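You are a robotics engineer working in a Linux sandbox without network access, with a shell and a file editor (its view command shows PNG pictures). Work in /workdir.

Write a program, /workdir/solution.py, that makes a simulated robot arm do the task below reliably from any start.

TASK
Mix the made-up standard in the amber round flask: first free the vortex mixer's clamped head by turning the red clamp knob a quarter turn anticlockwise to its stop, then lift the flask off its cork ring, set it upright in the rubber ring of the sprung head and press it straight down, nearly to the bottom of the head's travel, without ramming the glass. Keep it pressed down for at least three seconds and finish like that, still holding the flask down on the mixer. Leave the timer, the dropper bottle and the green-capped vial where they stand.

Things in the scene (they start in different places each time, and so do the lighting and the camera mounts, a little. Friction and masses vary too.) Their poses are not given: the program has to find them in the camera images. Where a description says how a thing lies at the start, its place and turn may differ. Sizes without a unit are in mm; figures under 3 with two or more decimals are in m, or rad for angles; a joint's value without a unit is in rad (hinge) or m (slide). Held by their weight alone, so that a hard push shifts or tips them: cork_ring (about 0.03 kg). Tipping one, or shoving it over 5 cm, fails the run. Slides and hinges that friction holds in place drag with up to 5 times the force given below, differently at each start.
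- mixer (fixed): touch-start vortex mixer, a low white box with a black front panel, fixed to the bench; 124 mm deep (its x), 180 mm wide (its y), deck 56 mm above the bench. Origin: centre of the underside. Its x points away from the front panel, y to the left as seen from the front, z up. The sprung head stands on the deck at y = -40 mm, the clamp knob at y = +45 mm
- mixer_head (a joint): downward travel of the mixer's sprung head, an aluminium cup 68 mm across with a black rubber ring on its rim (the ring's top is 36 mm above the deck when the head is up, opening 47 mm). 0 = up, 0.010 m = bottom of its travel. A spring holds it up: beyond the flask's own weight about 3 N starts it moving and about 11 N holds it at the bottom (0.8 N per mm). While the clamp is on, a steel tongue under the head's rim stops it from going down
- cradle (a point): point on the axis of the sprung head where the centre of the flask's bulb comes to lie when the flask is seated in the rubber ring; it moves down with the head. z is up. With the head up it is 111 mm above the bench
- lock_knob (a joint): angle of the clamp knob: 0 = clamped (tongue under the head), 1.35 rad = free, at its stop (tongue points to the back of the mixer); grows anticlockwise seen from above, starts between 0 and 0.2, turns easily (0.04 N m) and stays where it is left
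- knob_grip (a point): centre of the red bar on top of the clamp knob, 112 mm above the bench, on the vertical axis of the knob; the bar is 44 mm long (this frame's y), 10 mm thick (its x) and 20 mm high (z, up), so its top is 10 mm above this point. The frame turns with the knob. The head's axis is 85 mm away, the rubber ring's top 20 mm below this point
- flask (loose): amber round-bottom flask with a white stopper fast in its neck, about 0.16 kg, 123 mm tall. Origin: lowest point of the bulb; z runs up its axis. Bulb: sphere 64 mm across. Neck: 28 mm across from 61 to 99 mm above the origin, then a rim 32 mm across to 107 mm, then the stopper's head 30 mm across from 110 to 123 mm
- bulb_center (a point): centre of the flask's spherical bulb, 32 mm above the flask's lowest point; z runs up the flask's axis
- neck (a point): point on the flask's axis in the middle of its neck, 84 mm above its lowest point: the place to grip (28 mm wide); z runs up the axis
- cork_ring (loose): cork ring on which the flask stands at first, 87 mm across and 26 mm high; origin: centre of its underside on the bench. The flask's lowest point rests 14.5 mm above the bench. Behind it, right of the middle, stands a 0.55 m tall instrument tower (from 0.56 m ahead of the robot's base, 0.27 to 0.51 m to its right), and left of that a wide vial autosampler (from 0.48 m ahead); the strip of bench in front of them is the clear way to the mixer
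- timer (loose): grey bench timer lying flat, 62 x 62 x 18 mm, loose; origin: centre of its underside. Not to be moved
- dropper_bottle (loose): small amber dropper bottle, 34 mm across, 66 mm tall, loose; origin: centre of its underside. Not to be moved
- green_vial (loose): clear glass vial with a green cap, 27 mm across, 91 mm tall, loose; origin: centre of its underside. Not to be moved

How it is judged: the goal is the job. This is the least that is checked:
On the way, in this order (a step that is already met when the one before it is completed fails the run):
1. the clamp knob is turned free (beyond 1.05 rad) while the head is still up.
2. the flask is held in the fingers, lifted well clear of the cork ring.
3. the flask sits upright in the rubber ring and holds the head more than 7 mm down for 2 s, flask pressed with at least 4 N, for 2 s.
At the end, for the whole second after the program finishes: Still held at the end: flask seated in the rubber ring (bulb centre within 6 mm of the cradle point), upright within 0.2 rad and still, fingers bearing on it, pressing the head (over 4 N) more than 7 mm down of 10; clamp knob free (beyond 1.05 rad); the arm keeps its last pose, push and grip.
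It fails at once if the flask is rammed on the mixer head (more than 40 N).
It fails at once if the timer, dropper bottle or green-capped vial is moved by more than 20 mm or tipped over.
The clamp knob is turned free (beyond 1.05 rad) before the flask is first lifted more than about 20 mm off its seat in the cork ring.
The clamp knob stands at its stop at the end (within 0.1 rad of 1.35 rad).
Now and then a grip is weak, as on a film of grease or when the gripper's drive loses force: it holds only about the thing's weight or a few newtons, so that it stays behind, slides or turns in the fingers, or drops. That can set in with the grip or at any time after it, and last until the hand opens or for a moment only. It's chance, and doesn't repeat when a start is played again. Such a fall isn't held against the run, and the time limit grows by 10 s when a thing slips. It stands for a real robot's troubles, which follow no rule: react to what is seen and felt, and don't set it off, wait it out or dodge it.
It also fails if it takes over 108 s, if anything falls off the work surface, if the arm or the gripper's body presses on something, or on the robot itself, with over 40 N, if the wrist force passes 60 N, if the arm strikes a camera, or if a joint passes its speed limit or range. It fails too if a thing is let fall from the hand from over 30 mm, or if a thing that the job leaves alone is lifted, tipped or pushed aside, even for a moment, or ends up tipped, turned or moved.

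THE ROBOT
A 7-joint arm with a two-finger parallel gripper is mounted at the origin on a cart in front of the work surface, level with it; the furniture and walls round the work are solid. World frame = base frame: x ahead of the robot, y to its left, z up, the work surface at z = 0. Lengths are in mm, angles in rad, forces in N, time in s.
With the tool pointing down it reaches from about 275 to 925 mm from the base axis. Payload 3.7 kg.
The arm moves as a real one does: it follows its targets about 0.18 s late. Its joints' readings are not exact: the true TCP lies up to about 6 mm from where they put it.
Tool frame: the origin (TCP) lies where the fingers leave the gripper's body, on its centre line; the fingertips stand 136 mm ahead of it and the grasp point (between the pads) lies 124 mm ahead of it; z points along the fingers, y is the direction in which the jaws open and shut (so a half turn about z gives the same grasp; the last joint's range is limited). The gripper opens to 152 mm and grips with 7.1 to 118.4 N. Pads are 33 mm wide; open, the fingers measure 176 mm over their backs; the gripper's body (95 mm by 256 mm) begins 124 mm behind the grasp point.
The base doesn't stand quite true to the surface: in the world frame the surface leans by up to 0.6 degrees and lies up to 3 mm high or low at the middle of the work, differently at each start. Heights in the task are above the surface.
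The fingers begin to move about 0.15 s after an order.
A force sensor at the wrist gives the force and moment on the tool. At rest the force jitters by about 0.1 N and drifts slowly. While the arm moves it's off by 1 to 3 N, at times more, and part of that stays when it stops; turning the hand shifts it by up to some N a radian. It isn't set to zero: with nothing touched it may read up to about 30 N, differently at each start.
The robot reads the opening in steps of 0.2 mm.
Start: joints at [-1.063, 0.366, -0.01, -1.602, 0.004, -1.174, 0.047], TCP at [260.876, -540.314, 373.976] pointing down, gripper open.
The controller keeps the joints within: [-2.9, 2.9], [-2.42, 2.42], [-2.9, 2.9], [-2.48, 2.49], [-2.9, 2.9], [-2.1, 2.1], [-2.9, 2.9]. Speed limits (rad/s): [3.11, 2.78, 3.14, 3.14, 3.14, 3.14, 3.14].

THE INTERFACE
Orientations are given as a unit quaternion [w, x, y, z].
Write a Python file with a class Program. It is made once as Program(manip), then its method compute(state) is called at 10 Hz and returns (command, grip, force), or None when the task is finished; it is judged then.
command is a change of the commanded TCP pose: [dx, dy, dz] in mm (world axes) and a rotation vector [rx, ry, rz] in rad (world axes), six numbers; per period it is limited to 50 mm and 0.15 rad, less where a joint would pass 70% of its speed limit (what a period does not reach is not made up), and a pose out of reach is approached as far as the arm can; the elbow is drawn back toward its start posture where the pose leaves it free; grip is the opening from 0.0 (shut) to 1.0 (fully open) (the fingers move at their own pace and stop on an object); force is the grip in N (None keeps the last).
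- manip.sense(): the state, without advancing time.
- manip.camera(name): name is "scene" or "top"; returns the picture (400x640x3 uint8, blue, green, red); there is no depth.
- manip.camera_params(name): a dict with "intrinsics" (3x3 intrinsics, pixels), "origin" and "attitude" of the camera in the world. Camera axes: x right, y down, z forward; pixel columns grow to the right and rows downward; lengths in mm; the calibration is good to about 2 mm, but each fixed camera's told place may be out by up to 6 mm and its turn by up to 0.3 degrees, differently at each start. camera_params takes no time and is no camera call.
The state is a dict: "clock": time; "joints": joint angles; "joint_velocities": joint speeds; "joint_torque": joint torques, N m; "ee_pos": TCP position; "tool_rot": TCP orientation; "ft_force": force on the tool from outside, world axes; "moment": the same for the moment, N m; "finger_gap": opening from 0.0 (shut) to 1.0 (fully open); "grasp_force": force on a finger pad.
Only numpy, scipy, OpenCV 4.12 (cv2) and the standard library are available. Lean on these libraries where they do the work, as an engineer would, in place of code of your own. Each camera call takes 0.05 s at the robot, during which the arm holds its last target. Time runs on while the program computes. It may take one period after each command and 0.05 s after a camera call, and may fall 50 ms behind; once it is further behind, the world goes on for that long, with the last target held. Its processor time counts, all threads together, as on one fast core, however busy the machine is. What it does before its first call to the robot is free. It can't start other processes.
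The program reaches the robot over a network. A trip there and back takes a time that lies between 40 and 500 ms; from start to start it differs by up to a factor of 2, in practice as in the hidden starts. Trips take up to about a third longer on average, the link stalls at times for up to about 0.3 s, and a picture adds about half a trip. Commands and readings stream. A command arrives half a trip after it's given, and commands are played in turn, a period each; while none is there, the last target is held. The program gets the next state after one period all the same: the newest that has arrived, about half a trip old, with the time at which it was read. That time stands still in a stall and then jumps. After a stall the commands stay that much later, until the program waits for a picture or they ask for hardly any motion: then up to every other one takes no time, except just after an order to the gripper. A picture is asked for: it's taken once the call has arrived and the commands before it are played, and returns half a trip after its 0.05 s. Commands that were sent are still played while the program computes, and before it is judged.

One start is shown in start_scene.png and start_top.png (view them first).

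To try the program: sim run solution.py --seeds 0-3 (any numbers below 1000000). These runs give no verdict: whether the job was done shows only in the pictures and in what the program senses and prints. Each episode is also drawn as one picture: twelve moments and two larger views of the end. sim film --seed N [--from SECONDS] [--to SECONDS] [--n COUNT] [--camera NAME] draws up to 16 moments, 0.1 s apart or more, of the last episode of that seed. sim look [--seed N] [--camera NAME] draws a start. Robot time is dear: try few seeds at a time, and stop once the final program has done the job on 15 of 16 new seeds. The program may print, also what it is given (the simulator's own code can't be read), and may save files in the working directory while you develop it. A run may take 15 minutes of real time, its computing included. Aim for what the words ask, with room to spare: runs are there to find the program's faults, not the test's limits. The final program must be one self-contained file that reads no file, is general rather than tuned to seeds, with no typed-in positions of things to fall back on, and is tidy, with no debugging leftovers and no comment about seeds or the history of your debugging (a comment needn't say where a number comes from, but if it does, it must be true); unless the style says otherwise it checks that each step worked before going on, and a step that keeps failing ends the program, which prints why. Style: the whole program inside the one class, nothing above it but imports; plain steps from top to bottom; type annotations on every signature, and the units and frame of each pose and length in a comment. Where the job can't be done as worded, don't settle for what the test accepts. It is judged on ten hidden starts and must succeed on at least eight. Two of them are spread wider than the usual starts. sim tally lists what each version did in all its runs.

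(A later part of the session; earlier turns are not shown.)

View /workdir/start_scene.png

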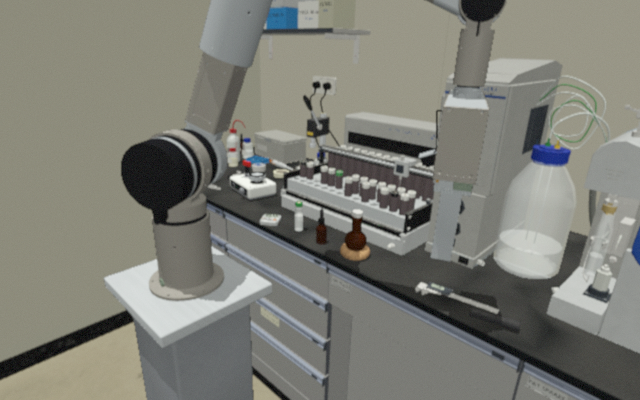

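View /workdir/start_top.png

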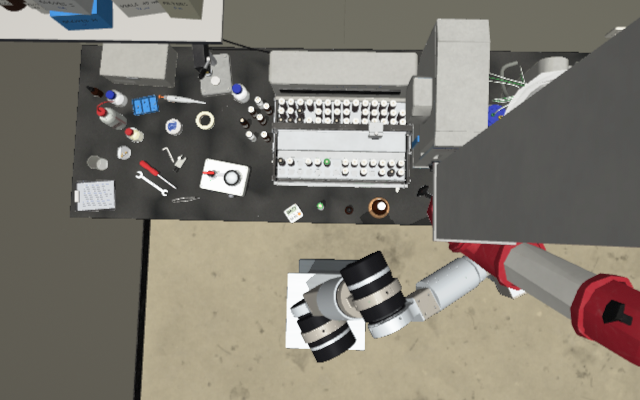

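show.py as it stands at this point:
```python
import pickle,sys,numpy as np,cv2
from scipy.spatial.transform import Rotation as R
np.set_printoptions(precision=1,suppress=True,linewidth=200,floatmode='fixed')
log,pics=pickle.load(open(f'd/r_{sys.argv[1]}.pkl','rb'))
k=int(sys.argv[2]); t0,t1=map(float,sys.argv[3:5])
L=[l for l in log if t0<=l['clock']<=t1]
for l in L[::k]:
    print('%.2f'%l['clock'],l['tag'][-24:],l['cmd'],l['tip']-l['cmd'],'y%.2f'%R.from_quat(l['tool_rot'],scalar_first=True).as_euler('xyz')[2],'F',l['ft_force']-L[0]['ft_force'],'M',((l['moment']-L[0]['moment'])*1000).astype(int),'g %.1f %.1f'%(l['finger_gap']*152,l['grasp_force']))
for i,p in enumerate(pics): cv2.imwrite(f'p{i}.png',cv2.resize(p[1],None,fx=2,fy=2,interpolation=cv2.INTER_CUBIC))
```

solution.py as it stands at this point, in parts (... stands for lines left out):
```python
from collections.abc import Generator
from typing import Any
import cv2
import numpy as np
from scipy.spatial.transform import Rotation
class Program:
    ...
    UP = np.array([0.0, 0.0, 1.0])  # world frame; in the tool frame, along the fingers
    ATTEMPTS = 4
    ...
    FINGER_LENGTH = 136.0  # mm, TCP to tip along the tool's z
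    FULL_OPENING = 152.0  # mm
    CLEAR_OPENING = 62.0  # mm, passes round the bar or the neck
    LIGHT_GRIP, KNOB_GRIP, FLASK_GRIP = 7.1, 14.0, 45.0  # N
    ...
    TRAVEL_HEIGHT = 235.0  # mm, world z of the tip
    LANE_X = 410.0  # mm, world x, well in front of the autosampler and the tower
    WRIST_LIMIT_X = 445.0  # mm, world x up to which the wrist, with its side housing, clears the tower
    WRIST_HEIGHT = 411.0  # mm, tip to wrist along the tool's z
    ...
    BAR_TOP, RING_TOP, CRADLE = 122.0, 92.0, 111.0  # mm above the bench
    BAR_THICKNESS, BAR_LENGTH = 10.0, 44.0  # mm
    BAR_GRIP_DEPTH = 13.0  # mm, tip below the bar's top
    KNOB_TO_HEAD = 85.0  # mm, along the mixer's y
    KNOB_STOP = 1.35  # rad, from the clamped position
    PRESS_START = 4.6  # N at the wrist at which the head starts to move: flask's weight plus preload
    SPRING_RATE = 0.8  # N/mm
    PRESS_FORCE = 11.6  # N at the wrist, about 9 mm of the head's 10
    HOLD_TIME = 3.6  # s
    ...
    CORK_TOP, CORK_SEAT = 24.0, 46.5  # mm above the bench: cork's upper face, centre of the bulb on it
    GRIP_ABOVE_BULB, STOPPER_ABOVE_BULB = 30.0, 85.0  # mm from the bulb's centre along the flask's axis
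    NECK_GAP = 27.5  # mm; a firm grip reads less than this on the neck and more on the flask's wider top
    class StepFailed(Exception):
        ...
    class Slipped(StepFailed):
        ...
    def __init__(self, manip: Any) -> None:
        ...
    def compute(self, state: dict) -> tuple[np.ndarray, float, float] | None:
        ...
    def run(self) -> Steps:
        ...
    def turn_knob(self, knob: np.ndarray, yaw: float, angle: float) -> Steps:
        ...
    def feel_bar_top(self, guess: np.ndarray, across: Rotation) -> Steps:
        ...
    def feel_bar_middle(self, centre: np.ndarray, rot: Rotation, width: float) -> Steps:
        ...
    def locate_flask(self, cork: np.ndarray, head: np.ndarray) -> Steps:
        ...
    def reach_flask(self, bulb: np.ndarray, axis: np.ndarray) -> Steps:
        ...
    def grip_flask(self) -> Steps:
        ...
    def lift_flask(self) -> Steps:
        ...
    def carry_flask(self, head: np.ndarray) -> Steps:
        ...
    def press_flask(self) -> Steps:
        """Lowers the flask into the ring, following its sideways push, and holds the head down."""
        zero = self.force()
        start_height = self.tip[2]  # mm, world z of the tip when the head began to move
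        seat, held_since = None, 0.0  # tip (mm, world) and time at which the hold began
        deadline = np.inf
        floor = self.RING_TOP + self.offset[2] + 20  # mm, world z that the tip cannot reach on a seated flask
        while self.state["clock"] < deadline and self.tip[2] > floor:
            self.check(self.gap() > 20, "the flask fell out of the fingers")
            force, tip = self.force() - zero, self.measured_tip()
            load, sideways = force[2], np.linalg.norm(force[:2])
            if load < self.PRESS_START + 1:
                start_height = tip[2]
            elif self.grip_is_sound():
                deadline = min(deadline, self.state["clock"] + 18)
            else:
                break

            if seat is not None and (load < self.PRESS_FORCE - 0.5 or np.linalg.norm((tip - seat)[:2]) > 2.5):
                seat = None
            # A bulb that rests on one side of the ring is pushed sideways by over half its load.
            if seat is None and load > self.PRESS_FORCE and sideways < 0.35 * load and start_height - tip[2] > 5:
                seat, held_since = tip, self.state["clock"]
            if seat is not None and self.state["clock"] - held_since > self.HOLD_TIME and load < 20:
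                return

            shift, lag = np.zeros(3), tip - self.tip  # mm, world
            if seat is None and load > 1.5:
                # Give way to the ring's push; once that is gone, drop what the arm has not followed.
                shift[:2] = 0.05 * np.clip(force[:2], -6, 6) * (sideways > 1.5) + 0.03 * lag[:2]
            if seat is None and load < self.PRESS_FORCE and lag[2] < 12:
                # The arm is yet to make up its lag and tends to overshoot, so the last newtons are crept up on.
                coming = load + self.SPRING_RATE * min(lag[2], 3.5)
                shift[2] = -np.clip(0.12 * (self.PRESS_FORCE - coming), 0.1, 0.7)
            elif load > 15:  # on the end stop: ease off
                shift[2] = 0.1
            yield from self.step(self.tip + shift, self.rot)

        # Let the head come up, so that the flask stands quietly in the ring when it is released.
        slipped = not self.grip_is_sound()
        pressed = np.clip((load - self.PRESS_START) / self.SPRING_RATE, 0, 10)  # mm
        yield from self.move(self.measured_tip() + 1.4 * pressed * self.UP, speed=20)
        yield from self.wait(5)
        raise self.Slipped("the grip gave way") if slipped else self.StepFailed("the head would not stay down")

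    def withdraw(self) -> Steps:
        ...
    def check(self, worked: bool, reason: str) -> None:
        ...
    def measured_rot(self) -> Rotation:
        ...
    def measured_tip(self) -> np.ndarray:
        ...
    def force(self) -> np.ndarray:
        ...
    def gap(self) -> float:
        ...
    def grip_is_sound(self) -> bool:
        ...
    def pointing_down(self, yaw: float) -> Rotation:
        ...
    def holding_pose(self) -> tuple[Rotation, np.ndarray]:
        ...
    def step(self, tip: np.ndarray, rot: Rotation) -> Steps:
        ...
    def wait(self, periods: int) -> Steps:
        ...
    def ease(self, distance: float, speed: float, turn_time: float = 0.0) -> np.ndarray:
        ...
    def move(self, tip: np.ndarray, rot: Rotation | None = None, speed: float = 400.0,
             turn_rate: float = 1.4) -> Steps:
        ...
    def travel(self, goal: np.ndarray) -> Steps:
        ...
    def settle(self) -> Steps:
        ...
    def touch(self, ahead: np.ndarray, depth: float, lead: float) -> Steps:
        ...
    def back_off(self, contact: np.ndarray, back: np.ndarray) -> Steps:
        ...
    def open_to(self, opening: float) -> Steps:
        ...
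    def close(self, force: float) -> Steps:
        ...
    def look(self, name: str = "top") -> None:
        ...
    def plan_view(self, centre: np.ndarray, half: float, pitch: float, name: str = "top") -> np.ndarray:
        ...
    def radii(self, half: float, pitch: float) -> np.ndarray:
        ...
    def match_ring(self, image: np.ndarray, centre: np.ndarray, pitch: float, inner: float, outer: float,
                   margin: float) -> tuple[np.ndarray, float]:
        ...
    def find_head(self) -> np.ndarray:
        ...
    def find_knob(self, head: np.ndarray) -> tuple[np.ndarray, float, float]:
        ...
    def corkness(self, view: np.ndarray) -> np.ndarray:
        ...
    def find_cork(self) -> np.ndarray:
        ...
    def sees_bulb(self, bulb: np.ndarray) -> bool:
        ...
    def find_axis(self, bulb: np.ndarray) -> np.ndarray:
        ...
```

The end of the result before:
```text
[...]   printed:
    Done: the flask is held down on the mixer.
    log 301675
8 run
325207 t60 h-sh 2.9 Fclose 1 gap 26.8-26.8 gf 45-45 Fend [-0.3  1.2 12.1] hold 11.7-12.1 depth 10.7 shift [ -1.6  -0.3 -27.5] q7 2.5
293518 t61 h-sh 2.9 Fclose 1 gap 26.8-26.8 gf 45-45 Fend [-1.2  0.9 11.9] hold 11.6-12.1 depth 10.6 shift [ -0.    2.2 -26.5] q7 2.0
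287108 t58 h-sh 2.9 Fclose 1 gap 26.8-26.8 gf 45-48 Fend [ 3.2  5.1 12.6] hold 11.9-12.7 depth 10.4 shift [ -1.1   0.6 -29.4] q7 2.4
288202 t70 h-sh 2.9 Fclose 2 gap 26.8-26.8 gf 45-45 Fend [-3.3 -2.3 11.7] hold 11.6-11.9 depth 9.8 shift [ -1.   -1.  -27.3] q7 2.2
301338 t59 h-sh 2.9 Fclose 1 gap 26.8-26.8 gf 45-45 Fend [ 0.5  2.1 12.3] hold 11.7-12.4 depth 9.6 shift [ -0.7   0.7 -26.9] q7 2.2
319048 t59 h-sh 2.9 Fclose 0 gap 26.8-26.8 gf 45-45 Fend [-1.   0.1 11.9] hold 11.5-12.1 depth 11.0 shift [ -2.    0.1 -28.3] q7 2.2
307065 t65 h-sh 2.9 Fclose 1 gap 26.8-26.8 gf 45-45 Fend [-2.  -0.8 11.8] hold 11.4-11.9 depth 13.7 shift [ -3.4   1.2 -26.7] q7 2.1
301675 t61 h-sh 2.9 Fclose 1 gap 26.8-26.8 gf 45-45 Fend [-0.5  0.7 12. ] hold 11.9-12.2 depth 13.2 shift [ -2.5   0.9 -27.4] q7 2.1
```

```bash
cd /workdir; python3 show.py 288202 5 55 71 | cut -c1-150; cat > fault.tail <<'E'

_Q = Program
class Program(_Q):
    def __init__(s, m):
        super().__init__(m); s._n = 0; s._on = False; s._used = False
        s._mode = {'325207':'lift','287108':'carry','301338':'hold','319048':'knob','301675':'drop','288202':'carry'}[s._id]
        print('fault', s._mode)
        if s._mode == 'knob': s.KNOB_STOP = 0.9
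    def compute(s, st):
        r = super().compute(st)
        if r is None: return r
        tag = s._log[-1]['tag']; c, g, f = r
        if s._mode == 'knob' and tag.startswith('withdraw'): s.KNOB_STOP = 1.35
        if tag.startswith('press_flask'): s._n += 1
        trig = {'lift': tag.startswith('lift'), 'carry': tag.startswith('carry_flask/travel'), 'hold': s._n > 65, 'drop': s._n > 12, 'knob': False}[s._mode]
        if trig and not s._used: s._on = s._used = True; print('inject', st['clock'])
        if s._on and g > 0: s._on = False
        if s._on and s._mode == 'drop':
            s._k = getattr(s, '_k', 0) + 1
            return c, (0.3 if s._k < 4 else 0), 7.1
        return (c, g, 7.1) if s._on else r
E
cat solution.py dev.tail fault.tail > fault.py; sim run fault.py --seeds 103,113,114,115,117,118 | grep -v drawn; python3 summ.py 6
```

```text
55.02 press_flask [553.4 382.7 141.0] [ 0.3 -0.2  3.6] y-0.00 F [0.0 0.0 0.0] M [0 0 0] g 26.8 44.6
55.52 press_flask [552.7 382.2 138.3] [ 0.8 -0.1  3.2] y-0.00 F [-5.0 -3.0  5.9] M [-887 1223 -116] g 26.8 44.6
56.01 press_flask [551.5 381.5 136.8] [2.0 0.7 3.3] y-0.00 F [-6.2 -3.8  7.0] M [-1199  1555  -162] g 26.8 44.6
56.51 press_flask [550.4 380.6 135.9] [3.2 1.6 4.0] y-0.00 F [-6.9 -4.5  7.3] M [-1441  1766  -185] g 26.8 44.6
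57.02 press_flask [549.4 379.7 135.0] [4.2 2.5 5.1] y-0.00 F [-7.3 -4.9  7.0] M [-1555  1901  -205] g 26.8 44.6
57.52 press_flask [548.6 379.1 134.1] [4.8 3.0 5.3] y-0.00 F [-5.6 -3.6  7.3] M [-1160  1366  -153] g 26.8 44.6
58.02 press_flask [548.1 378.8 133.5] [5.0 3.2 5.4] y-0.00 F [-4.7 -3.2  7.7] M [-989 1086 -129] g 26.8 44.6
58.52 press_flask [547.7 378.6 133.0] [5.1 3.3 5.3] y-0.00 F [-4.8 -3.0  7.9] M [-948 1043 -118] g 26.8 44.6
59.01 press_flask [547.4 378.4 132.5] [5.2 3.4 5.4] y-0.00 F [-4.3 -2.9  8.2] M [-894  930 -124] g 26.8 44.6
59.52 press_flask [547.2 378.2 132.0] [5.3 3.5 5.5] y-0.00 F [-4.1 -2.8  8.6] M [-831  817 -111] g 26.8 44.6
60.02 press_flask [547.1 378.1 131.5] [5.4 3.6 5.6] y-0.00 F [-3.9 -2.7  8.7] M [-784  753 -102] g 26.8 44.6
60.52 press_flask [547.0 378.0 131.0] [5.5 3.6 5.7] y-0.00 F [-3.8 -2.6  9.1] M [-757  713 -107] g 26.8 44.6
61.01 press_flask [546.9 378.0 130.5] [5.5 3.7 5.7] y-0.00 F [-3.9 -2.6  9.3] M [-738  689  -96] g 26.8 44.6
61.52 press_flask [546.9 377.9 130.0] [5.6 3.7 5.8] y-0.00 F [-3.8 -2.5  9.7] M [-725  673  -98] g 26.8 44.6
62.01 press_flask [546.8 377.9 129.5] [5.6 3.7 5.8] y-0.00 F [-3.6 -2.5 10.2] M [-724  690  -96] g 26.8 44.6
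62.52 press_flask [546.8 377.9 129.0] [5.7 3.7 5.9] y-0.00 F [-3.8 -2.5 10.5] M [-737  666  -95] g 26.8 44.6
63.02 press_flask [546.7 377.9 128.5] [5.7 3.7 5.9] y-0.00 F [-3.9 -2.5 11.1] M [-739  664 -100] g 26.8 44.6
63.52 press_flask [546.7 377.9 128.0] [5.7 3.7 6.0] y-0.00 F [-3.8 -2.4 11.3] M [-756  657  -95] g 26.8 44.6
64.01 press_flask [546.7 377.9 127.8] [5.8 3.8 5.7] y-0.00 F [-3.8 -2.6 11.6] M [-758  657  -94] g 26.8 44.6
64.51 press_flask [546.7 377.8 127.7] [5.8 3.8 5.7] y-0.00 F [-3.8 -2.6 11.5] M [-746  646 -100] g 26.8 44.6
65.02 press_flask [546.6 377.8 127.6] [5.8 3.8 5.7] y-0.00 F [-3.8 -2.5 11.8] M [-771  674 -102] g 26.8 44.6
65.52 press_flask [546.6 377.8 127.6] [5.9 3.8 5.7] y-0.00 F [-3.9 -2.5 11.7] M [-758  655  -96] g 26.8 44.6
66.01 press_flask [546.6 377.8 127.6] [5.9 3.9 5.7] y-0.00 F [-3.8 -2.6 11.8] M [-747  648  -88] g 26.8 44.6
66.52 press_flask [546.6 377.8 127.6] [5.9 3.9 5.7] y-0.00 F [-3.5 -2.4 11.8] M [-746  621  -96] g 26.8 44.6
67.01 press_flask [546.6 377.8 127.6] [5.9 3.9 5.7] y-0.00 F [-3.5 -2.5 11.8] M [-732  608  -84] g 26.8 44.6
67.52 press_flask [546.6 377.8 127.6] [5.9 3.8 5.7] y-0.00 F [-3.6 -2.5 11.6] M [-725  605  -89] g 26.8 44.6
68.01 press_flask [546.6 377.8 127.6] [5.9 3.8 5.8] y-0.00 F [-3.5 -2.4 11.7] M [-725  586  -94] g 26.8 44.6
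68.51 press_flask [546.6 377.8 127.6] [5.9 3.8 5.8] y-0.00 F [-3.5 -2.4 11.8] M [-706  577  -89] g 26.8 44.6
69.02 press_flask [546.6 377.8 127.6] [5.8 3.8 5.8] y-0.00 F [-3.6 -2.4 11.6] M [-708  565  -92] g 26.8 44.6
69.52 press_flask [546.6 377.8 127.6] [5.8 3.8 5.8] y-0.00 F [-3.6 -2.4 11.7] M [-700  567  -95] g 26.8 44.6
seed 103: ran (81.37 s)
  peaks (forces smoothed over 0.04 s; joint_speed as a share of its limit): {'wrist_N': 19.51, 'joint_speed': 0.4}
  printed:
    fault carry
    inject 47.15
    Taking the flask again: the grip gave way.
    Done: the flask is held down on the mixer.
    log 288202
seed 113: ran (75.47 s)
  peaks (forces smoothed over 0.04 s; joint_speed as a share of its limit): {'wrist_N': 21.25, 'joint_speed': 0.39}
  printed:
    fault lift
    inject 42.45
    Taking the flask again: the grip gave way at the lift.
    Done: the flask is held down on the mixer.
    log 325207
seed 114: ran (75.68 s)
  peaks (forces smoothed over 0.04 s; joint_speed as a share of its limit): {'wrist_N': 18.69, 'joint_speed': 0.39}
  printed:
    fault carry
    inject 43.8417
    Taking the flask again: the grip gave way.
    Done: the flask is held down on the mixer.
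    log 287108
seed 115: ran (81.24 s, 0.1 s of it while the program computed)
  peaks (forces smoothed over 0.04 s; joint_speed as a share of its limit): {'wrist_N': 15.79, 'joint_speed': 0.39}
  printed:
    fault hold
    inject 54.6667
    Taking the flask again: the grip gave way.
    Done: the flask is held down on the mixer.
    log 301338
seed 117: ran (86.86 s)
  peaks (forces smoothed over 0.04 s; joint_speed as a share of its limit): {'wrist_N': 18.13, 'joint_speed': 0.4}
  printed:
    fault knob
    Trying the knob again: it stands at 0.97 rad.
    Done: the flask is held down on the mixer.
    log 319048
seed 118: ran (76.53 s)
  peaks (forces smoothed over 0.04 s; joint_speed as a share of its limit): {'wrist_N': 19.47, 'joint_speed': 0.39}
  printed:
    fault drop
    inject 48.8917
    Taking the flask again: the grip gave way.
    Done: the flask is held down on the mixer.
    log 301675
6 run
325207 t74 h-sh 2.8 Fclose 1 gap 26.8-27.3 gf 7-45 Fend [ 0.5  0.2 13.1] hold 12.7-13.3 depth 11.3 shift [  1.9  -0.5 -29.8] q7 2.5
287108 t74 h-sh 2.9 Fclose 1 gap 26.8-27.3 gf 7-45 Fend [-0.3 -0.5 11.5] hold 11.3-11.7 depth 9.0 shift [  0.4   0.6 -26.4] q7 2.4
301338 t79 h-sh 2.9 Fclose 1 gap 26.8-27.5 gf 8-45 Fend [-2.7  3.2 11.9] hold 11.9-12.3 depth 11.2 shift [ -0.9   0.6 -27.2] q7 2.2
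288202 t79 h-sh 3.0 Fclose 2 gap 26.8-27.3 gf 7-45 Fend [-0.1 -1.3 11.9] hold 11.7-12.1 depth 9.4 shift [  1.5  -0.7 -27.2] q7 2.2
319048 t85 h-sh 2.8 Fclose 1 gap 26.8-26.8 gf 45-45 Fend [-0.3  1.1 12.2] hold 11.7-12.2 depth 12.0 shift [ -2.8  -0.2 -27.2] q7 2.2
301675 t75 h-sh 2.9 Fclose 1 gap 26.8-45.4 gf 0-45 Fend [ 0.6  0.5 13.5] hold 13.1-16.1 depth 11.0 shift [  2.2   1.  -26.2] q7 2.1
```

```bash
cd /workdir; cat > edit.py <<'E'
s=open('solution.py').read()
def rep(a,b):
    global s
    assert s.count(a)==1,a
    s=s.replace(a,b)
rep("0.05 * np.clip(force[:2], -6, 6) * (sideways > 1.5) + 0.03 * lag[:2]","0.05 * np.clip(force[:2], -6, 6) if sideways > 1.5 else 0.03 * lag[:2]")
rep("sideways < 0.35 * load","sideways < 0.45 * load")
open('solution.py','w').write(s)
E
python3 edit.py; cat > fault.tail <<'E'

_Q = Program
class Program(_Q):
    _done = False
    def press_flask(s):
        if s._done:
            yield from super().press_flask(); return
        s._done = True
        yield from s.touch(-s.UP, 30, 3)
        yield from s.open_to(62)
        yield from s.move(s.tip + 25 * s.UP)
        yield from s.move(s.tip + [0, 36 if s._id == '325207' else -36, 0], speed=40)
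        yield from s.wait(4)
        yield from s.move(s.tip + [0, -12 if s._id == '325207' else 12, 0])
        raise s.StepFailed('injected')
    def find_axis(s, b):
        a = super().find_axis(b); print('axis', a, s._q); return a
    def match_ring(s, *a):
        r = super().match_ring(*a); s._q = r; return r
E
cat solution.py dev.tail fault.tail > fault.py; sim run fault.py --seeds 113,114 | grep -v drawn; python3 summ.py 2; cat solution.py
```

View /workdir/m.png

```text
seed 113: stopped at 63.45 s: the force at the wrist passed 60 N (63.45 s, 0.05 s of it while the program computed)
  peaks (forces smoothed over 0.04 s; joint_speed as a share of its limit): {'wrist_N': 61.23, 'joint_speed': 0.39}
  printed:
    axis [0. 0. 1.] (array([ 424. , -305.5,  131.5]), np.float32(0.9482262))
    Taking the flask again: injected.
    axis [0. 0. 1.] (array([527.5, 319.5, 196. ]), np.float32(0.5585708))
seed 114: stopped at 62.12 s: the force at the wrist passed 60 N (62.12 s)
  peaks (forces smoothed over 0.04 s; joint_speed as a share of its limit): {'wrist_N': 63.13, 'joint_speed': 0.39}
  printed:
    axis [0. 0. 1.] (array([ 412.5, -263.5,  131.5]), np.float32(0.94804025))
    Taking the flask again: injected.
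    axis [0. 0. 1.] (array([482., 293., 196.]), np.float32(0.71433294))
2 run
325207 t61 h-sh 2.9 Fclose 1 gap 26.8-61.9 gf 0-45 Fend [ 0.4 -0.3  1.5] hold -0.2-6.1 depth -3.8 shift [-0.2 36.4  6.3] q7 2.5
287108 t61 h-sh 2.9 Fclose 1 gap 26.8-61.9 gf 0-45 Fend [0.  0.5 1.6] hold -0.3-5.8 depth -3.7 shift [  0.4 -36.6   5. ] q7 2.4
from collections.abc import Generator
from typing import Any

import cv2
import numpy as np
from scipy.spatial.transform import Rotation


class Program:
    """Frees the vortex mixer's clamp, then presses the flask down on its head and holds it there.

    Lengths are in mm, angles in rad, forces in N, times in s. Points and directions are in the world
    frame and yaws are about its z axis. A "seen" point is where the top camera puts it. The arm is steered
    by its "tip", the point midway between the fingertips, as the joints report it. The two disagree by
    several mm, so the knob is felt out first and the difference is applied to what is seen.

    Each step is a generator that yields one command per period and raises StepFailed if it did not work.
    """

    Steps = Generator[np.ndarray, None, Any]

    UP = np.array([0.0, 0.0, 1.0])  # world frame; in the tool frame, along the fingers
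    ATTEMPTS = 4

    # Gripper
    FINGER_LENGTH = 136.0  # mm, TCP to tip along the tool's z
    FULL_OPENING = 152.0  # mm
    CLEAR_OPENING = 62.0  # mm, passes round the bar or the neck
    LIGHT_GRIP, KNOB_GRIP, FLASK_GRIP = 7.1, 14.0, 45.0  # N

    # Way between the cork ring and the mixer
    TRAVEL_HEIGHT = 235.0  # mm, world z of the tip
    LANE_X = 410.0  # mm, world x, well in front of the autosampler and the tower
    WRIST_LIMIT_X = 445.0  # mm, world x up to which the wrist, with its side housing, clears the tower
    WRIST_HEIGHT = 411.0  # mm, tip to wrist along the tool's z

    # Mixer
    BAR_TOP, RING_TOP, CRADLE = 122.0, 92.0, 111.0  # mm above the bench
    BAR_THICKNESS, BAR_LENGTH = 10.0, 44.0  # mm
    BAR_GRIP_DEPTH = 13.0  # mm, tip below the bar's top
    KNOB_TO_HEAD = 85.0  # mm, along the mixer's y
    KNOB_STOP = 1.35  # rad, from the clamped position
    PRESS_START = 4.6  # N at the wrist at which the head starts to move: flask's weight plus preload
    SPRING_RATE = 0.8  # N/mm
    PRESS_FORCE = 11.6  # N at the wrist, about 9 mm of the head's 10
    HOLD_TIME = 3.6  # s

    # Flask
    CORK_TOP, CORK_SEAT = 24.0, 46.5  # mm above the bench: cork's upper face, centre of the bulb on it
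    GRIP_ABOVE_BULB, STOPPER_ABOVE_BULB = 30.0, 85.0  # mm from the bulb's centre along the flask's axis
    NECK_GAP = 27.5  # mm; a firm grip reads less than this on the neck and more on the flask's wider top

    class StepFailed(Exception):
        """A step did not do its job; the message says why."""

    class Slipped(StepFailed):
        """The grip gave way, but the flask stands on a ring with the fingers still round it."""

    def __init__(self, manip: Any) -> None:
        self.manip = manip
        self.state = manip.sense()
        self.tip = self.measured_tip()  # commanded tip, mm, world
        self.rot = self.measured_rot()  # commanded tool orientation, world
        self.opening = self.FULL_OPENING  # commanded gap, mm
        self.grip_force = self.LIGHT_GRIP  # N
        self.offset = np.zeros(3)  # felt minus seen position of the knob, mm, world
        self.grip_gap = 0.0  # gap when the flask was gripped, mm
        self.axis = self.UP  # of the flask between the fingers, unit vector, world
        self.lean = 0.0  # of the hand toward the robot with the flask upright, rad about world y
        self.pictures: dict[str, np.ndarray] = {}  # the latest from each camera
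        self.script = self.run()

    def compute(self, state: dict) -> tuple[np.ndarray, float, float] | None:
        self.state = state
        try:
            return next(self.script), self.opening / self.FULL_OPENING, self.grip_force
        except StopIteration:
            print("Done: the flask is held down on the mixer.")
        except self.StepFailed as reason:
            print(f"Gave up: {reason}.")
        return None

    # The job

    def run(self) -> Steps:
        self.look()
        head = self.find_head()  # seen centre of the rubber ring's top, mm, world
        knob, yaw, angle = self.find_knob(head)

        for attempt in range(1, self.ATTEMPTS + 1):
            try:
                yield from self.turn_knob(knob, yaw, angle)
            except self.StepFailed as reason:
                print(f"The knob was not turned: {reason}.")
            # With the hand at one end of the bench, the top camera has a clear view of the other.
            yield from self.withdraw()
            cork = self.find_cork()  # seen centre of the bulb when it rests on the cork ring, mm, world
            axis = self.find_axis(cork)
            yield from self.travel(cork + self.offset)
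            self.look()
            angle = self.find_knob(head)[2]
            if angle > self.KNOB_STOP - 0.06:
                break
            self.check(attempt < self.ATTEMPTS, "the knob does not reach its stop")
            print(f"Trying the knob again: it stands at {angle:.2f} rad.")

        yield from self.reach_flask(cork, axis)
        for attempt in range(1, self.ATTEMPTS + 1):
            try:
                yield from self.grip_flask()
                yield from self.lift_flask()
                yield from self.carry_flask(head)
                yield from self.press_flask()
                return
            except self.StepFailed as reason:
                self.check(attempt < self.ATTEMPTS, f"could not press the flask on the mixer: {reason}")
                print(f"Taking the flask again: {reason}.")
                if isinstance(reason, self.Slipped):
                    yield from self.open_to(44.0)
                    yield from self.move(self.tip + 8 * self.axis)
                else:
                    yield from self.withdraw()
                    bulb = yield from self.locate_flask(cork, head)
                    yield from self.reach_flask(bulb, self.find_axis(bulb))

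    def turn_knob(self, knob: np.ndarray, yaw: float, angle: float) -> Steps:
        """Feels out the bar and turns it to its stop.

        knob: seen centre of the bar's top (mm, world); yaw: of the mixer; angle: of the knob on the mixer (rad).
        """
        # Of the two grips across the bar, take the one that leaves the last joint the most room for the turn.
        start = yaw + angle + np.pi / 2
        start -= np.pi * np.round((start + np.pi / 4 - np.arctan2(knob[1], knob[0])) / np.pi)
        across, along = self.pointing_down(start), self.pointing_down(start + np.pi / 2)

        centre = yield from self.feel_bar_top(knob + self.offset, across)  # mm, world
        centre -= self.BAR_GRIP_DEPTH * self.UP
        centre = yield from self.feel_bar_middle(centre, across, self.BAR_THICKNESS)
        centre = yield from self.feel_bar_middle(centre, along, self.BAR_LENGTH)
        self.offset = centre + self.BAR_GRIP_DEPTH * self.UP - knob

        yield from self.open_to(self.CLEAR_OPENING + 8)
        yield from self.move(centre, across)
        yield from self.settle()
        yield from self.close(self.KNOB_GRIP)
        self.check(abs(self.gap() - self.BAR_THICKNESS) < 4, "the bar is not flat between the pads")
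        # The light grip gives way for the last 0.05 rad, which leaves the knob against its stop.
        yield from self.move(centre, self.pointing_down(start - angle + self.KNOB_STOP + 0.05), turn_rate=0.9)
        yield from self.settle()

    def feel_bar_top(self, guess: np.ndarray, across: Rotation) -> Steps:
        """Taps the bar with the fingertips at or beside guess and returns the point touched (mm, world)."""
        self.opening = 6.0
        yield from self.travel(guess)
        for aside in (0.0, 20.0, -20.0):  # mm across the bar
            above = guess + across.apply([0, aside, 0]) + 20 * self.UP
            yield from self.move(above, across)
            yield from self.settle()
            touched = yield from self.touch(-self.UP, depth=36.0, lead=3.0)
            if touched is not None:
                yield from self.back_off(touched, self.UP)
                return touched
            yield from self.move(above)
        raise self.StepFailed("the fingers did not find the knob")

    def feel_bar_middle(self, centre: np.ndarray, rot: Rotation, width: float) -> Steps:
        """Pinches the bar where it is width mm wide; returns centre (mm, world) corrected along the jaws."""
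        yield from self.open_to(width + 50)
        yield from self.move(centre, rot)
        yield from self.settle()
        zero = self.force()
        yield from self.close(self.LIGHT_GRIP)
        # Off centre, one finger stops on the bar first and is pushed toward the side the bar is on.
        jaw = rot.apply([0, 1, 0])
        push, spare = (self.force() - zero) @ jaw, self.gap() - width
        self.check(spare > -3 and (spare < 3 or abs(push) > 2), "the fingers did not close on the bar")
        return centre + jaw * ((self.measured_tip() - centre) @ jaw + np.sign(push) * max(spare, 0) / 2)

    def locate_flask(self, cork: np.ndarray, head: np.ndarray) -> Steps:
        """Looks for the flask on both rings, the nearer first; returns its seen bulb centre (mm, world).

        cork and head: where the rings were seen before, mm, world.
        """
        at_mixer = np.linalg.norm(head - self.tip) < np.linalg.norm(cork - self.tip)
        for on_mixer in (at_mixer, not at_mixer):
            yield from self.travel(cork if on_mixer else head)
            self.look()
            bulb = np.r_[head[:2], self.CRADLE] if on_mixer else self.find_cork()
            if self.sees_bulb(bulb):
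                return bulb
        raise self.StepFailed("the flask has fallen and stands on neither ring")

    def reach_flask(self, bulb: np.ndarray, axis: np.ndarray) -> Steps:
        """Lowers the open fingers round the neck. bulb: its seen centre (mm, world); axis: the flask's (world)."""
        self.axis = axis
        # The tower stands on the robot's right: close to it, the hand leans back to keep the wrist clear.
        self.lean = max(bulb[0] + self.offset[0] - self.WRIST_LIMIT_X, 0) / self.WRIST_HEIGHT if bulb[1] < 0 else 0.0
        rot, tip_from_bulb = self.holding_pose()
        # The bench is not quite level, so only part of the height error felt at the knob is expected here.
        neck = bulb + self.offset * [1, 1, 0.5] + tip_from_bulb + 13 * axis  # tip, mm, world
        yield from self.travel(neck)
        yield from self.move(self.tip, rot, turn_rate=0.4)
        yield from self.move(neck + 70 * axis)
        yield from self.move(neck, speed=150)

    def grip_flask(self) -> Steps:
        """Grips the neck just above the bulb, where the flask's wider top lies above the pads."""
        # A slow, light squeeze stands the flask straight between the pads.
        yield from self.settle()
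        self.grip_force = self.LIGHT_GRIP
        for opening in np.arange(self.opening, 32, -5.0):
            self.opening = opening
            yield from self.wait(1)
        yield from self.close(self.KNOB_GRIP)
        self.check(24 < self.gap() < 34, "the fingers did not close on the flask")

        # Slide down with the jaws loose until the fingertips meet the bulb's shoulder.
        self.opening = 34.0
        yield from self.wait(6)
        shoulder = yield from self.touch(-self.axis, depth=55.0, lead=2.5)
        self.check(shoulder is not None, "the fingers did not find the bulb")
        # The joints stick on a short reversal, so come well away and then down again to just off the shoulder.
        yield from self.back_off(shoulder, self.axis)
        self.opening = 40.0
        yield from self.move(shoulder + 2.5 * self.axis)
        yield from self.settle()

        for _ in range(self.ATTEMPTS):
            yield from self.close(self.FLASK_GRIP)
            self.grip_gap = self.gap()
            self.check(24 < self.grip_gap < 34, "the fingers did not close on the neck")
            if self.grip_is_sound():
                return
            print("Closing again: the grip is weak.")
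            yield from self.open_to(44.0)
        raise self.StepFailed("the grip stays weak")

    def lift_flask(self) -> Steps:
        """Lifts the flask a little and sets it back if it does not come along properly."""
        yield from self.move(self.tip + 18 * self.UP)
        yield from self.wait(5)
        if not self.grip_is_sound():
            yield from self.settle()
            yield from self.touch(-self.UP, depth=19.0, lead=2.5)
            self.check(self.gap() > 20, "the flask fell out of the fingers")
            raise self.Slipped("the grip gave way at the lift")

    def carry_flask(self, head: np.ndarray) -> Steps:
        """Brings the flask upright to just above the rubber ring. head: its seen top centre (mm, world)."""
        self.axis = self.UP
        upright, tip_from_bulb = self.holding_pose()
        seat = np.r_[head[:2], self.CRADLE] + self.offset + tip_from_bulb  # tip with the flask seated, mm, world
        if np.linalg.norm((seat - self.tip)[:2]) > 60:
            yield from self.move(np.r_[self.tip[:2], self.TRAVEL_HEIGHT], upright, turn_rate=0.4)
            yield from self.travel(seat)
        # A flask that has slid, or is held by its top, hangs lower, so the careful descent begins higher up.
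        clearance = 18 if self.gap() < self.NECK_GAP else 60  # mm
        yield from self.move(seat + clearance * self.UP, upright, turn_rate=0.4)
        yield from self.settle()

    def press_flask(self) -> Steps:
        """Lowers the flask into the ring, following its sideways push, and holds the head down."""
        zero = self.force()
        start_height = self.tip[2]  # mm, world z of the tip when the head began to move
        seat, held_since = None, 0.0  # tip (mm, world) and time at which the hold began
< truncated lines 281-296 >
...the ring is pushed sideways by over half its load.
            if seat is None and load > self.PRESS_FORCE and sideways < 0.45 * load and start_height - tip[2] > 5:
                seat, held_since = tip, self.state["clock"]
            if seat is not None and self.state["clock"] - held_since > self.HOLD_TIME and load < 20:
                return

            shift, lag = np.zeros(3), tip - self.tip  # mm, world
            if seat is None and load > 1.5:
                # Give way to the ring's push; once that is gone, drop what the arm has not followed.
                shift[:2] = 0.05 * np.clip(force[:2], -6, 6) if sideways > 1.5 else 0.03 * lag[:2]
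            if seat is None and load < self.PRESS_FORCE and lag[2] < 12:
                # The arm is yet to make up its lag and tends to overshoot, so the last newtons are crept up on.
                coming = load + self.SPRING_RATE * min(lag[2], 3.5)
                shift[2] = -np.clip(0.12 * (self.PRESS_FORCE - coming), 0.1, 0.7)
            elif load > 15:  # on the end stop: ease off
                shift[2] = 0.1
            yield from self.step(self.tip + shift, self.rot)

        # Let the head come up, so that the flask stands quietly in the ring when it is released.
        slipped = not self.grip_is_sound()
        pressed = np.clip((load - self.PRESS_START) / self.SPRING_RATE, 0, 10)  # mm
        yield from self.move(self.measured_tip() + 1.4 * pressed * self.UP, speed=20)
        yield from self.wait(5)
        raise self.Slipped("the grip gave way") if slipped else self.StepFailed("the head would not stay down")

    def withdraw(self) -> Steps:
        """Opens the fingers and takes the hand up, its long side along the bench."""
        yield from self.open_to(self.CLEAR_OPENING)
        yield from self.move(self.tip - self.rot.apply(75 * self.UP))
        yield from self.move(np.r_[self.tip[:2], self.TRAVEL_HEIGHT])
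        yield from self.move(self.tip, self.pointing_down(0.0))

    def check(self, worked: bool, reason: str) -> None:
        if not worked:
            raise self.StepFailed(reason)

    # Readings

    def measured_rot(self) -> Rotation:
        """Tool orientation, world."""
        return Rotation.from_quat(self.state["tool_rot"], scalar_first=True)

    def measured_tip(self) -> np.ndarray:
        """Tip position, mm, world."""
        return self.state["ee_pos"] + self.measured_rot().apply(self.FINGER_LENGTH * self.UP)

    def force(self) -> np.ndarray:
        """Wrist force, N, world; it has an unknown bias, so only differences count."""
        return np.array(self.state["ft_force"])

    def gap(self) -> float:
        """Distance between the pads, mm."""
        return self.state["finger_gap"] * self.FULL_OPENING

    def grip_is_sound(self) -> bool:
        """False once the grip has lost force or the flask's wider top has slid between the pads."""
        return self.state["grasp_force"] > self.FLASK_GRIP / 2 and abs(self.gap() - self.grip_gap) < 0.6

    # Motion

    def pointing_down(self, yaw: float) -> Rotation:
        """Tool orientation (world) with the fingers down and the tool's x at yaw rad."""
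        return Rotation.from_euler("xz", [np.pi, yaw])

    def holding_pose(self) -> tuple[Rotation, np.ndarray]:
        """Tool orientation (world) and tip relative to the bulb's centre (mm, world) when holding the flask."""
        tilt = Rotation.align_vectors(self.axis, self.UP)[0]
        rot = tilt * Rotation.from_euler("y", -self.lean) * self.pointing_down(0.0)
        # A leaning hand reaches past the axis to keep the neck in the middle of the pads, 22 mm behind the tip.
        return rot, tilt.apply([22 * np.sin(self.lean), 0, self.GRIP_ABOVE_BULB])

    def step(self, tip: np.ndarray, rot: Rotation) -> Steps:
        """Commands the tip (mm, world) and the orientation (world) for one period."""
        shift = tip - self.tip - self.FINGER_LENGTH * (rot.apply(self.UP) - self.rot.apply(self.UP))
        turn = (rot * self.rot.inv()).as_rotvec()
        self.tip, self.rot = tip, rot
        yield np.r_[shift, turn]

    def wait(self, periods: int) -> Steps:
        for _ in range(periods):
            yield np.zeros(6)

    def ease(self, distance: float, speed: float, turn_time: float = 0.0) -> np.ndarray:
        """Smooth progress from 0 to 1, one value a period, over distance mm at up to speed mm/s."""
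        duration = max(1.5 * distance / speed, np.sqrt(distance / 150), 1.5 * turn_time, 0.1)
        share = np.linspace(0, 1, int(np.ceil(10 * duration)) + 1)[1:]
        return share**2 * (3 - 2 * share)

    def move(self, tip: np.ndarray, rot: Rotation | None = None, speed: float = 400.0,
             turn_rate: float = 1.4) -> Steps:
        """Straight move to tip (mm, world) and rot (world) at up to speed mm/s and turn_rate rad/s."""
        tip0, rot0 = self.tip, self.rot
        turn = np.zeros(3) if rot is None else (rot * rot0.inv()).as_rotvec()
        for share in self.ease(np.linalg.norm(tip - tip0), speed, np.linalg.norm(turn) / turn_rate):
            yield from self.step(tip0 + share * (tip - tip0), Rotation.from_rotvec(share * turn) * rot0)

    def travel(self, goal: np.ndarray) -> Steps:
        """Moves at travel height to above goal (mm, world); a long way curves along the clear strip."""
        start, end = self.tip, np.r_[goal[:2], self.TRAVEL_HEIGHT]
        if abs(end[1] - start[1]) < 200:
            yield from self.move(end)
            return
        controls = np.array([start, [self.LANE_X, *start[1:]], [self.LANE_X, *end[1:]], end])  # cubic Bezier
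        controls[1:3, 1] += np.array([0.25, -0.25]) * (end[1] - start[1])
        for u in self.ease(np.linalg.norm(end - start), 400.0):
            weights = np.array([(1 - u)**3, 3 * u * (1 - u)**2, 3 * u**2 * (1 - u), u**3])
            yield from self.step(weights @ controls, self.rot)

    def settle(self) -> Steps:
        """Waits until fresh readings show the hand at rest at its target, for 2.5 s at most."""
        last_time, last_tip, calm = self.state["clock"], self.measured_tip(), 0
        for _ in range(25):
            yield from self.wait(1)
            if self.state["clock"] > last_time:
                tip = self.measured_tip()
                speed = np.linalg.norm(tip - last_tip) / (self.state["clock"] - last_time)  # mm/s
                twist = (self.measured_rot() * self.rot.inv()).magnitude()  # rad
                calm = calm + 1 if speed < 4 and twist < 0.02 and np.linalg.norm(tip - self.tip) < 4 else 0
                last_time, last_tip = self.state["clock"], tip
            if calm >= 2:
                return

    def touch(self, ahead: np.ndarray, depth: float, lead: float) -> Steps:
        """Creeps up to depth mm along ahead (unit vector, world); returns the tip (mm, world) at contact, or None.

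        The target stays within about lead mm of the reported tip, which bounds the force whatever the delay.
        """
        zero, start = self.force(), self.tip
        for _ in range(200):
            behind = (self.tip - self.measured_tip()) @ ahead
            if (zero - self.force()) @ ahead > 3:
                return self.tip - behind * ahead
            if (self.measured_tip() - start) @ ahead > depth:
                break
            yield from self.step(self.tip + np.clip(1.3 * lead - behind, 0, lead / 5) * ahead, self.rot)
        return None

    def back_off(self, contact: np.ndarray, back: np.ndarray) -> Steps:
        """Draws the tip away from contact (mm, world) along back (unit vector, world) until it is free."""
        for distance in np.linspace(10, 18, 20):  # mm
            yield from self.step(contact + distance * back, self.rot)
            if (self.measured_tip() - contact) @ back > 2:
                return
        raise self.StepFailed("the fingers are stuck")

    def open_to(self, opening: float) -> Steps:
        """Sets the gap to opening mm and waits until it is nearly there."""
        self.opening = opening
        for _ in range(25):
            yield from self.wait(1)
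            if abs(self.gap() - opening) < 8:
                return

    def close(self, force: float) -> Steps:
        """Closes with force N and waits until fresh readings show the fingers stopped, for 2 s at most."""
        self.opening, self.grip_force = 0.0, force
        last_time, last_gap, first_gap, calm = self.state["clock"], self.gap(), self.gap(), 0
        for _ in range(20):
            yield from self.wait(1)
            if self.state["clock"] > last_time:
                calm = calm + 1 if self.gap() < first_gap - 2 and abs(self.gap() - last_gap) < 0.4 else 0
                last_time, last_gap = self.state["clock"], self.gap()
            if calm >= 2:
                return

    # Vision

    def look(self, name: str = "top") -> None:
        self.pictures[name] = self.manip.camera(name).astype(np.float32)

    def plan_view(self, centre: np.ndarray, half: float, pitch: float, name: str = "top") -> np.ndarray:
        """A camera's picture projected on the level plane through centre (mm, world), half mm to each side.

        Columns run along world x and rows along world y, pitch mm apart.
        """
        camera = self.manip.camera_params(name)
        to_camera = Rotation.from_quat(camera["attitude"], scalar_first=True).as_matrix().T
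        plane = np.c_[[pitch, 0, 0], [0, pitch, 0], centre - [half, half, 0] - camera["origin"]]
        size = int(2 * half / pitch) + 1
        return cv2.warpPerspective(self.pictures[name], camera["intrinsics"] @ to_camera @ plane, (size, size),
                                   flags=cv2.INTER_LINEAR | cv2.WARP_INVERSE_MAP, borderMode=cv2.BORDER_REPLICATE)

    def radii(self, half: float, pitch: float) -> np.ndarray:
        """Each pixel's distance (mm) from the middle of a plan view."""
        reach = int(half / pitch)
        return pitch * np.hypot(*np.mgrid[-reach:reach + 1, -reach:reach + 1])

    def match_ring(self, image: np.ndarray, centre: np.ndarray, pitch: float, inner: float, outer: float,
                   margin: float) -> tuple[np.ndarray, float]:
        """Finds a bright ring (radii and surrounding margin in mm) in a plan view about centre (mm, world).

        Returns the ring's centre (mm, world) and its correlation with the ideal ring.
        """
        radius = self.radii(outer + margin, pitch)
        ring = cv2.GaussianBlur(np.float32((radius >= inner) & (radius < outer)), (0, 0), 2 / pitch)
        contrast = cv2.matchTemplate(np.float32(image), ring, cv2.TM_CCOEFF)
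        likeness = cv2.matchTemplate(np.float32(image), ring, cv2.TM_CCOEFF_NORMED)
        column, row = cv2.minMaxLoc(contrast * likeness**2)[3]
        shift = (np.array([column, row]) + (len(ring) - len(image)) / 2) * pitch
        return centre + np.r_[shift, 0], likeness[row, column]

    def find_head(self) -> np.ndarray:
        """Seen centre of the black rubber ring's top, mm, world."""
        head = self.RING_TOP * self.UP
        for half, pitch, margin in ((950, 2.5, 9), (50, 0.5, 2)):
            darkness = -np.log(self.plan_view(head, half, pitch).mean(2) + 20)
            head, quality = self.match_ring(darkness, head, pitch, 26, 33, margin)
        self.check(quality > 0.5, "the mixer's head is not in sight")
        return head

    def find_knob(self, head: np.ndarray) -> tuple[np.ndarray, float, float]:
        """Seen centre of the red bar's top (mm, world), the mixer's yaw and the knob's angle on it (rad)."""
        half = 125
        blue, green, red = cv2.split(self.plan_view(np.r_[head[:2], self.BAR_TOP - 8], half, 1))
        redness = np.clip(red - np.maximum(green, blue) - 20, 0, None) * (red > 1.3 * green)
        redness *= np.abs(self.radii(half, 1) - self.KNOB_TO_HEAD) < 32
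        self.check(np.count_nonzero(redness) > 150, "the red knob is not in sight")
        bar = cv2.moments(np.minimum(redness, 0.6 * redness.max()))
        to_knob = np.array([bar["m10"], bar["m01"]]) / bar["m00"] - half
        to_knob *= self.KNOB_TO_HEAD / np.linalg.norm(to_knob)
        mixer_y = np.arctan2(to_knob[1], to_knob[0])
        bar_y = np.arctan2(2 * bar["mu11"], bar["mu20"] - bar["mu02"]) / 2
        angle = (bar_y - mixer_y + np.pi / 4) % np.pi - np.pi / 4
        return np.r_[head[:2] + to_knob, self.BAR_TOP], mixer_y - np.pi / 2, angle

    def corkness(self, view: np.ndarray) -> np.ndarray:
        """How much each pixel has the cork's tan colour; ratios of colours keep shadows out of it."""
        blue, green, red = cv2.split(view + 1)
        return np.clip(np.minimum(red - green, 1.5 * (green - blue)) / red - 0.1, 0, 0.1) * (green > 0.58 * red)

    def find_cork(self) -> np.ndarray:
        """Takes a picture and returns the seen centre of a bulb resting on the cork ring, mm, world."""
        self.look()
        cork = self.CORK_TOP * self.UP
        cork, quality = self.match_ring(self.corkness(self.plan_view(cork, 950, 2.5)), cork, 2.5, 33, 43.5, 6.5)
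        if quality < 0.45:
            # Mostly hidden from above: the scene camera tells roughly where to look for the arc that shows.
            self.look("scene")
            cork = self.CORK_TOP / 2 * self.UP
            view = self.plan_view(cork, 950, 2.5, "scene")
            cork = self.match_ring(self.corkness(view) * view[..., 2], cork, 2.5, 0, 48, 22)[0]
            cork[2] = self.CORK_TOP
        cork, quality = self.match_ring(self.corkness(self.plan_view(cork, 90, 0.5)), cork, 0.5, 33, 43.5, 6.5)
        self.check(quality > 0.12, "the cork ring is not in sight")
        return np.r_[cork[:2], self.CORK_SEAT]

    def sees_bulb(self, bulb: np.ndarray) -> bool:
        """Whether a dark bulb centred at bulb (mm, world) covers the light cork or aluminium cup below it."""
        red, radius = self.plan_view(bulb, 43, 1)[..., 2], self.radii(43, 1)
        inside, around = red[(radius > 18) & (radius < 22)], red[(radius > 36) & (radius < 43)]
        return bool(np.median(inside) < 0.62 * np.percentile(around, 80))

    def find_axis(self, bulb: np.ndarray) -> np.ndarray:
        """The flask's axis (unit vector, world) from its seen bulb centre (mm, world) and its white stopper."""
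        above = bulb + self.STOPPER_ABOVE_BULB * self.UP
        stopper, quality = self.match_ring(self.plan_view(above, 60, 0.5).min(2), above, 0.5, 0, 15, 5)
        axis = (stopper - bulb) / np.linalg.norm(stopper - bulb)
        # A partly hidden stopper, or a lean within the measuring error, gives no reason to tilt the hand.
        return axis if quality > 0.8 and np.linalg.norm(axis[:2]) > 0.06 else self.UP
Traceback (most recent call last):
  File "/workdir/summ.py", line 19, in <module>
    cv2.imwrite('m.png',np.vstack([np.hstack(T[i:i+4]) for i in range(0,len(T),4)]))
                        ~~~~~~~~~^^^^^^^^^^^^^^^^^^^^^^^^^^^^^^^^^^^^^^^^^^^^^^^^^^
ValueError: need at least one array to concatenate
```

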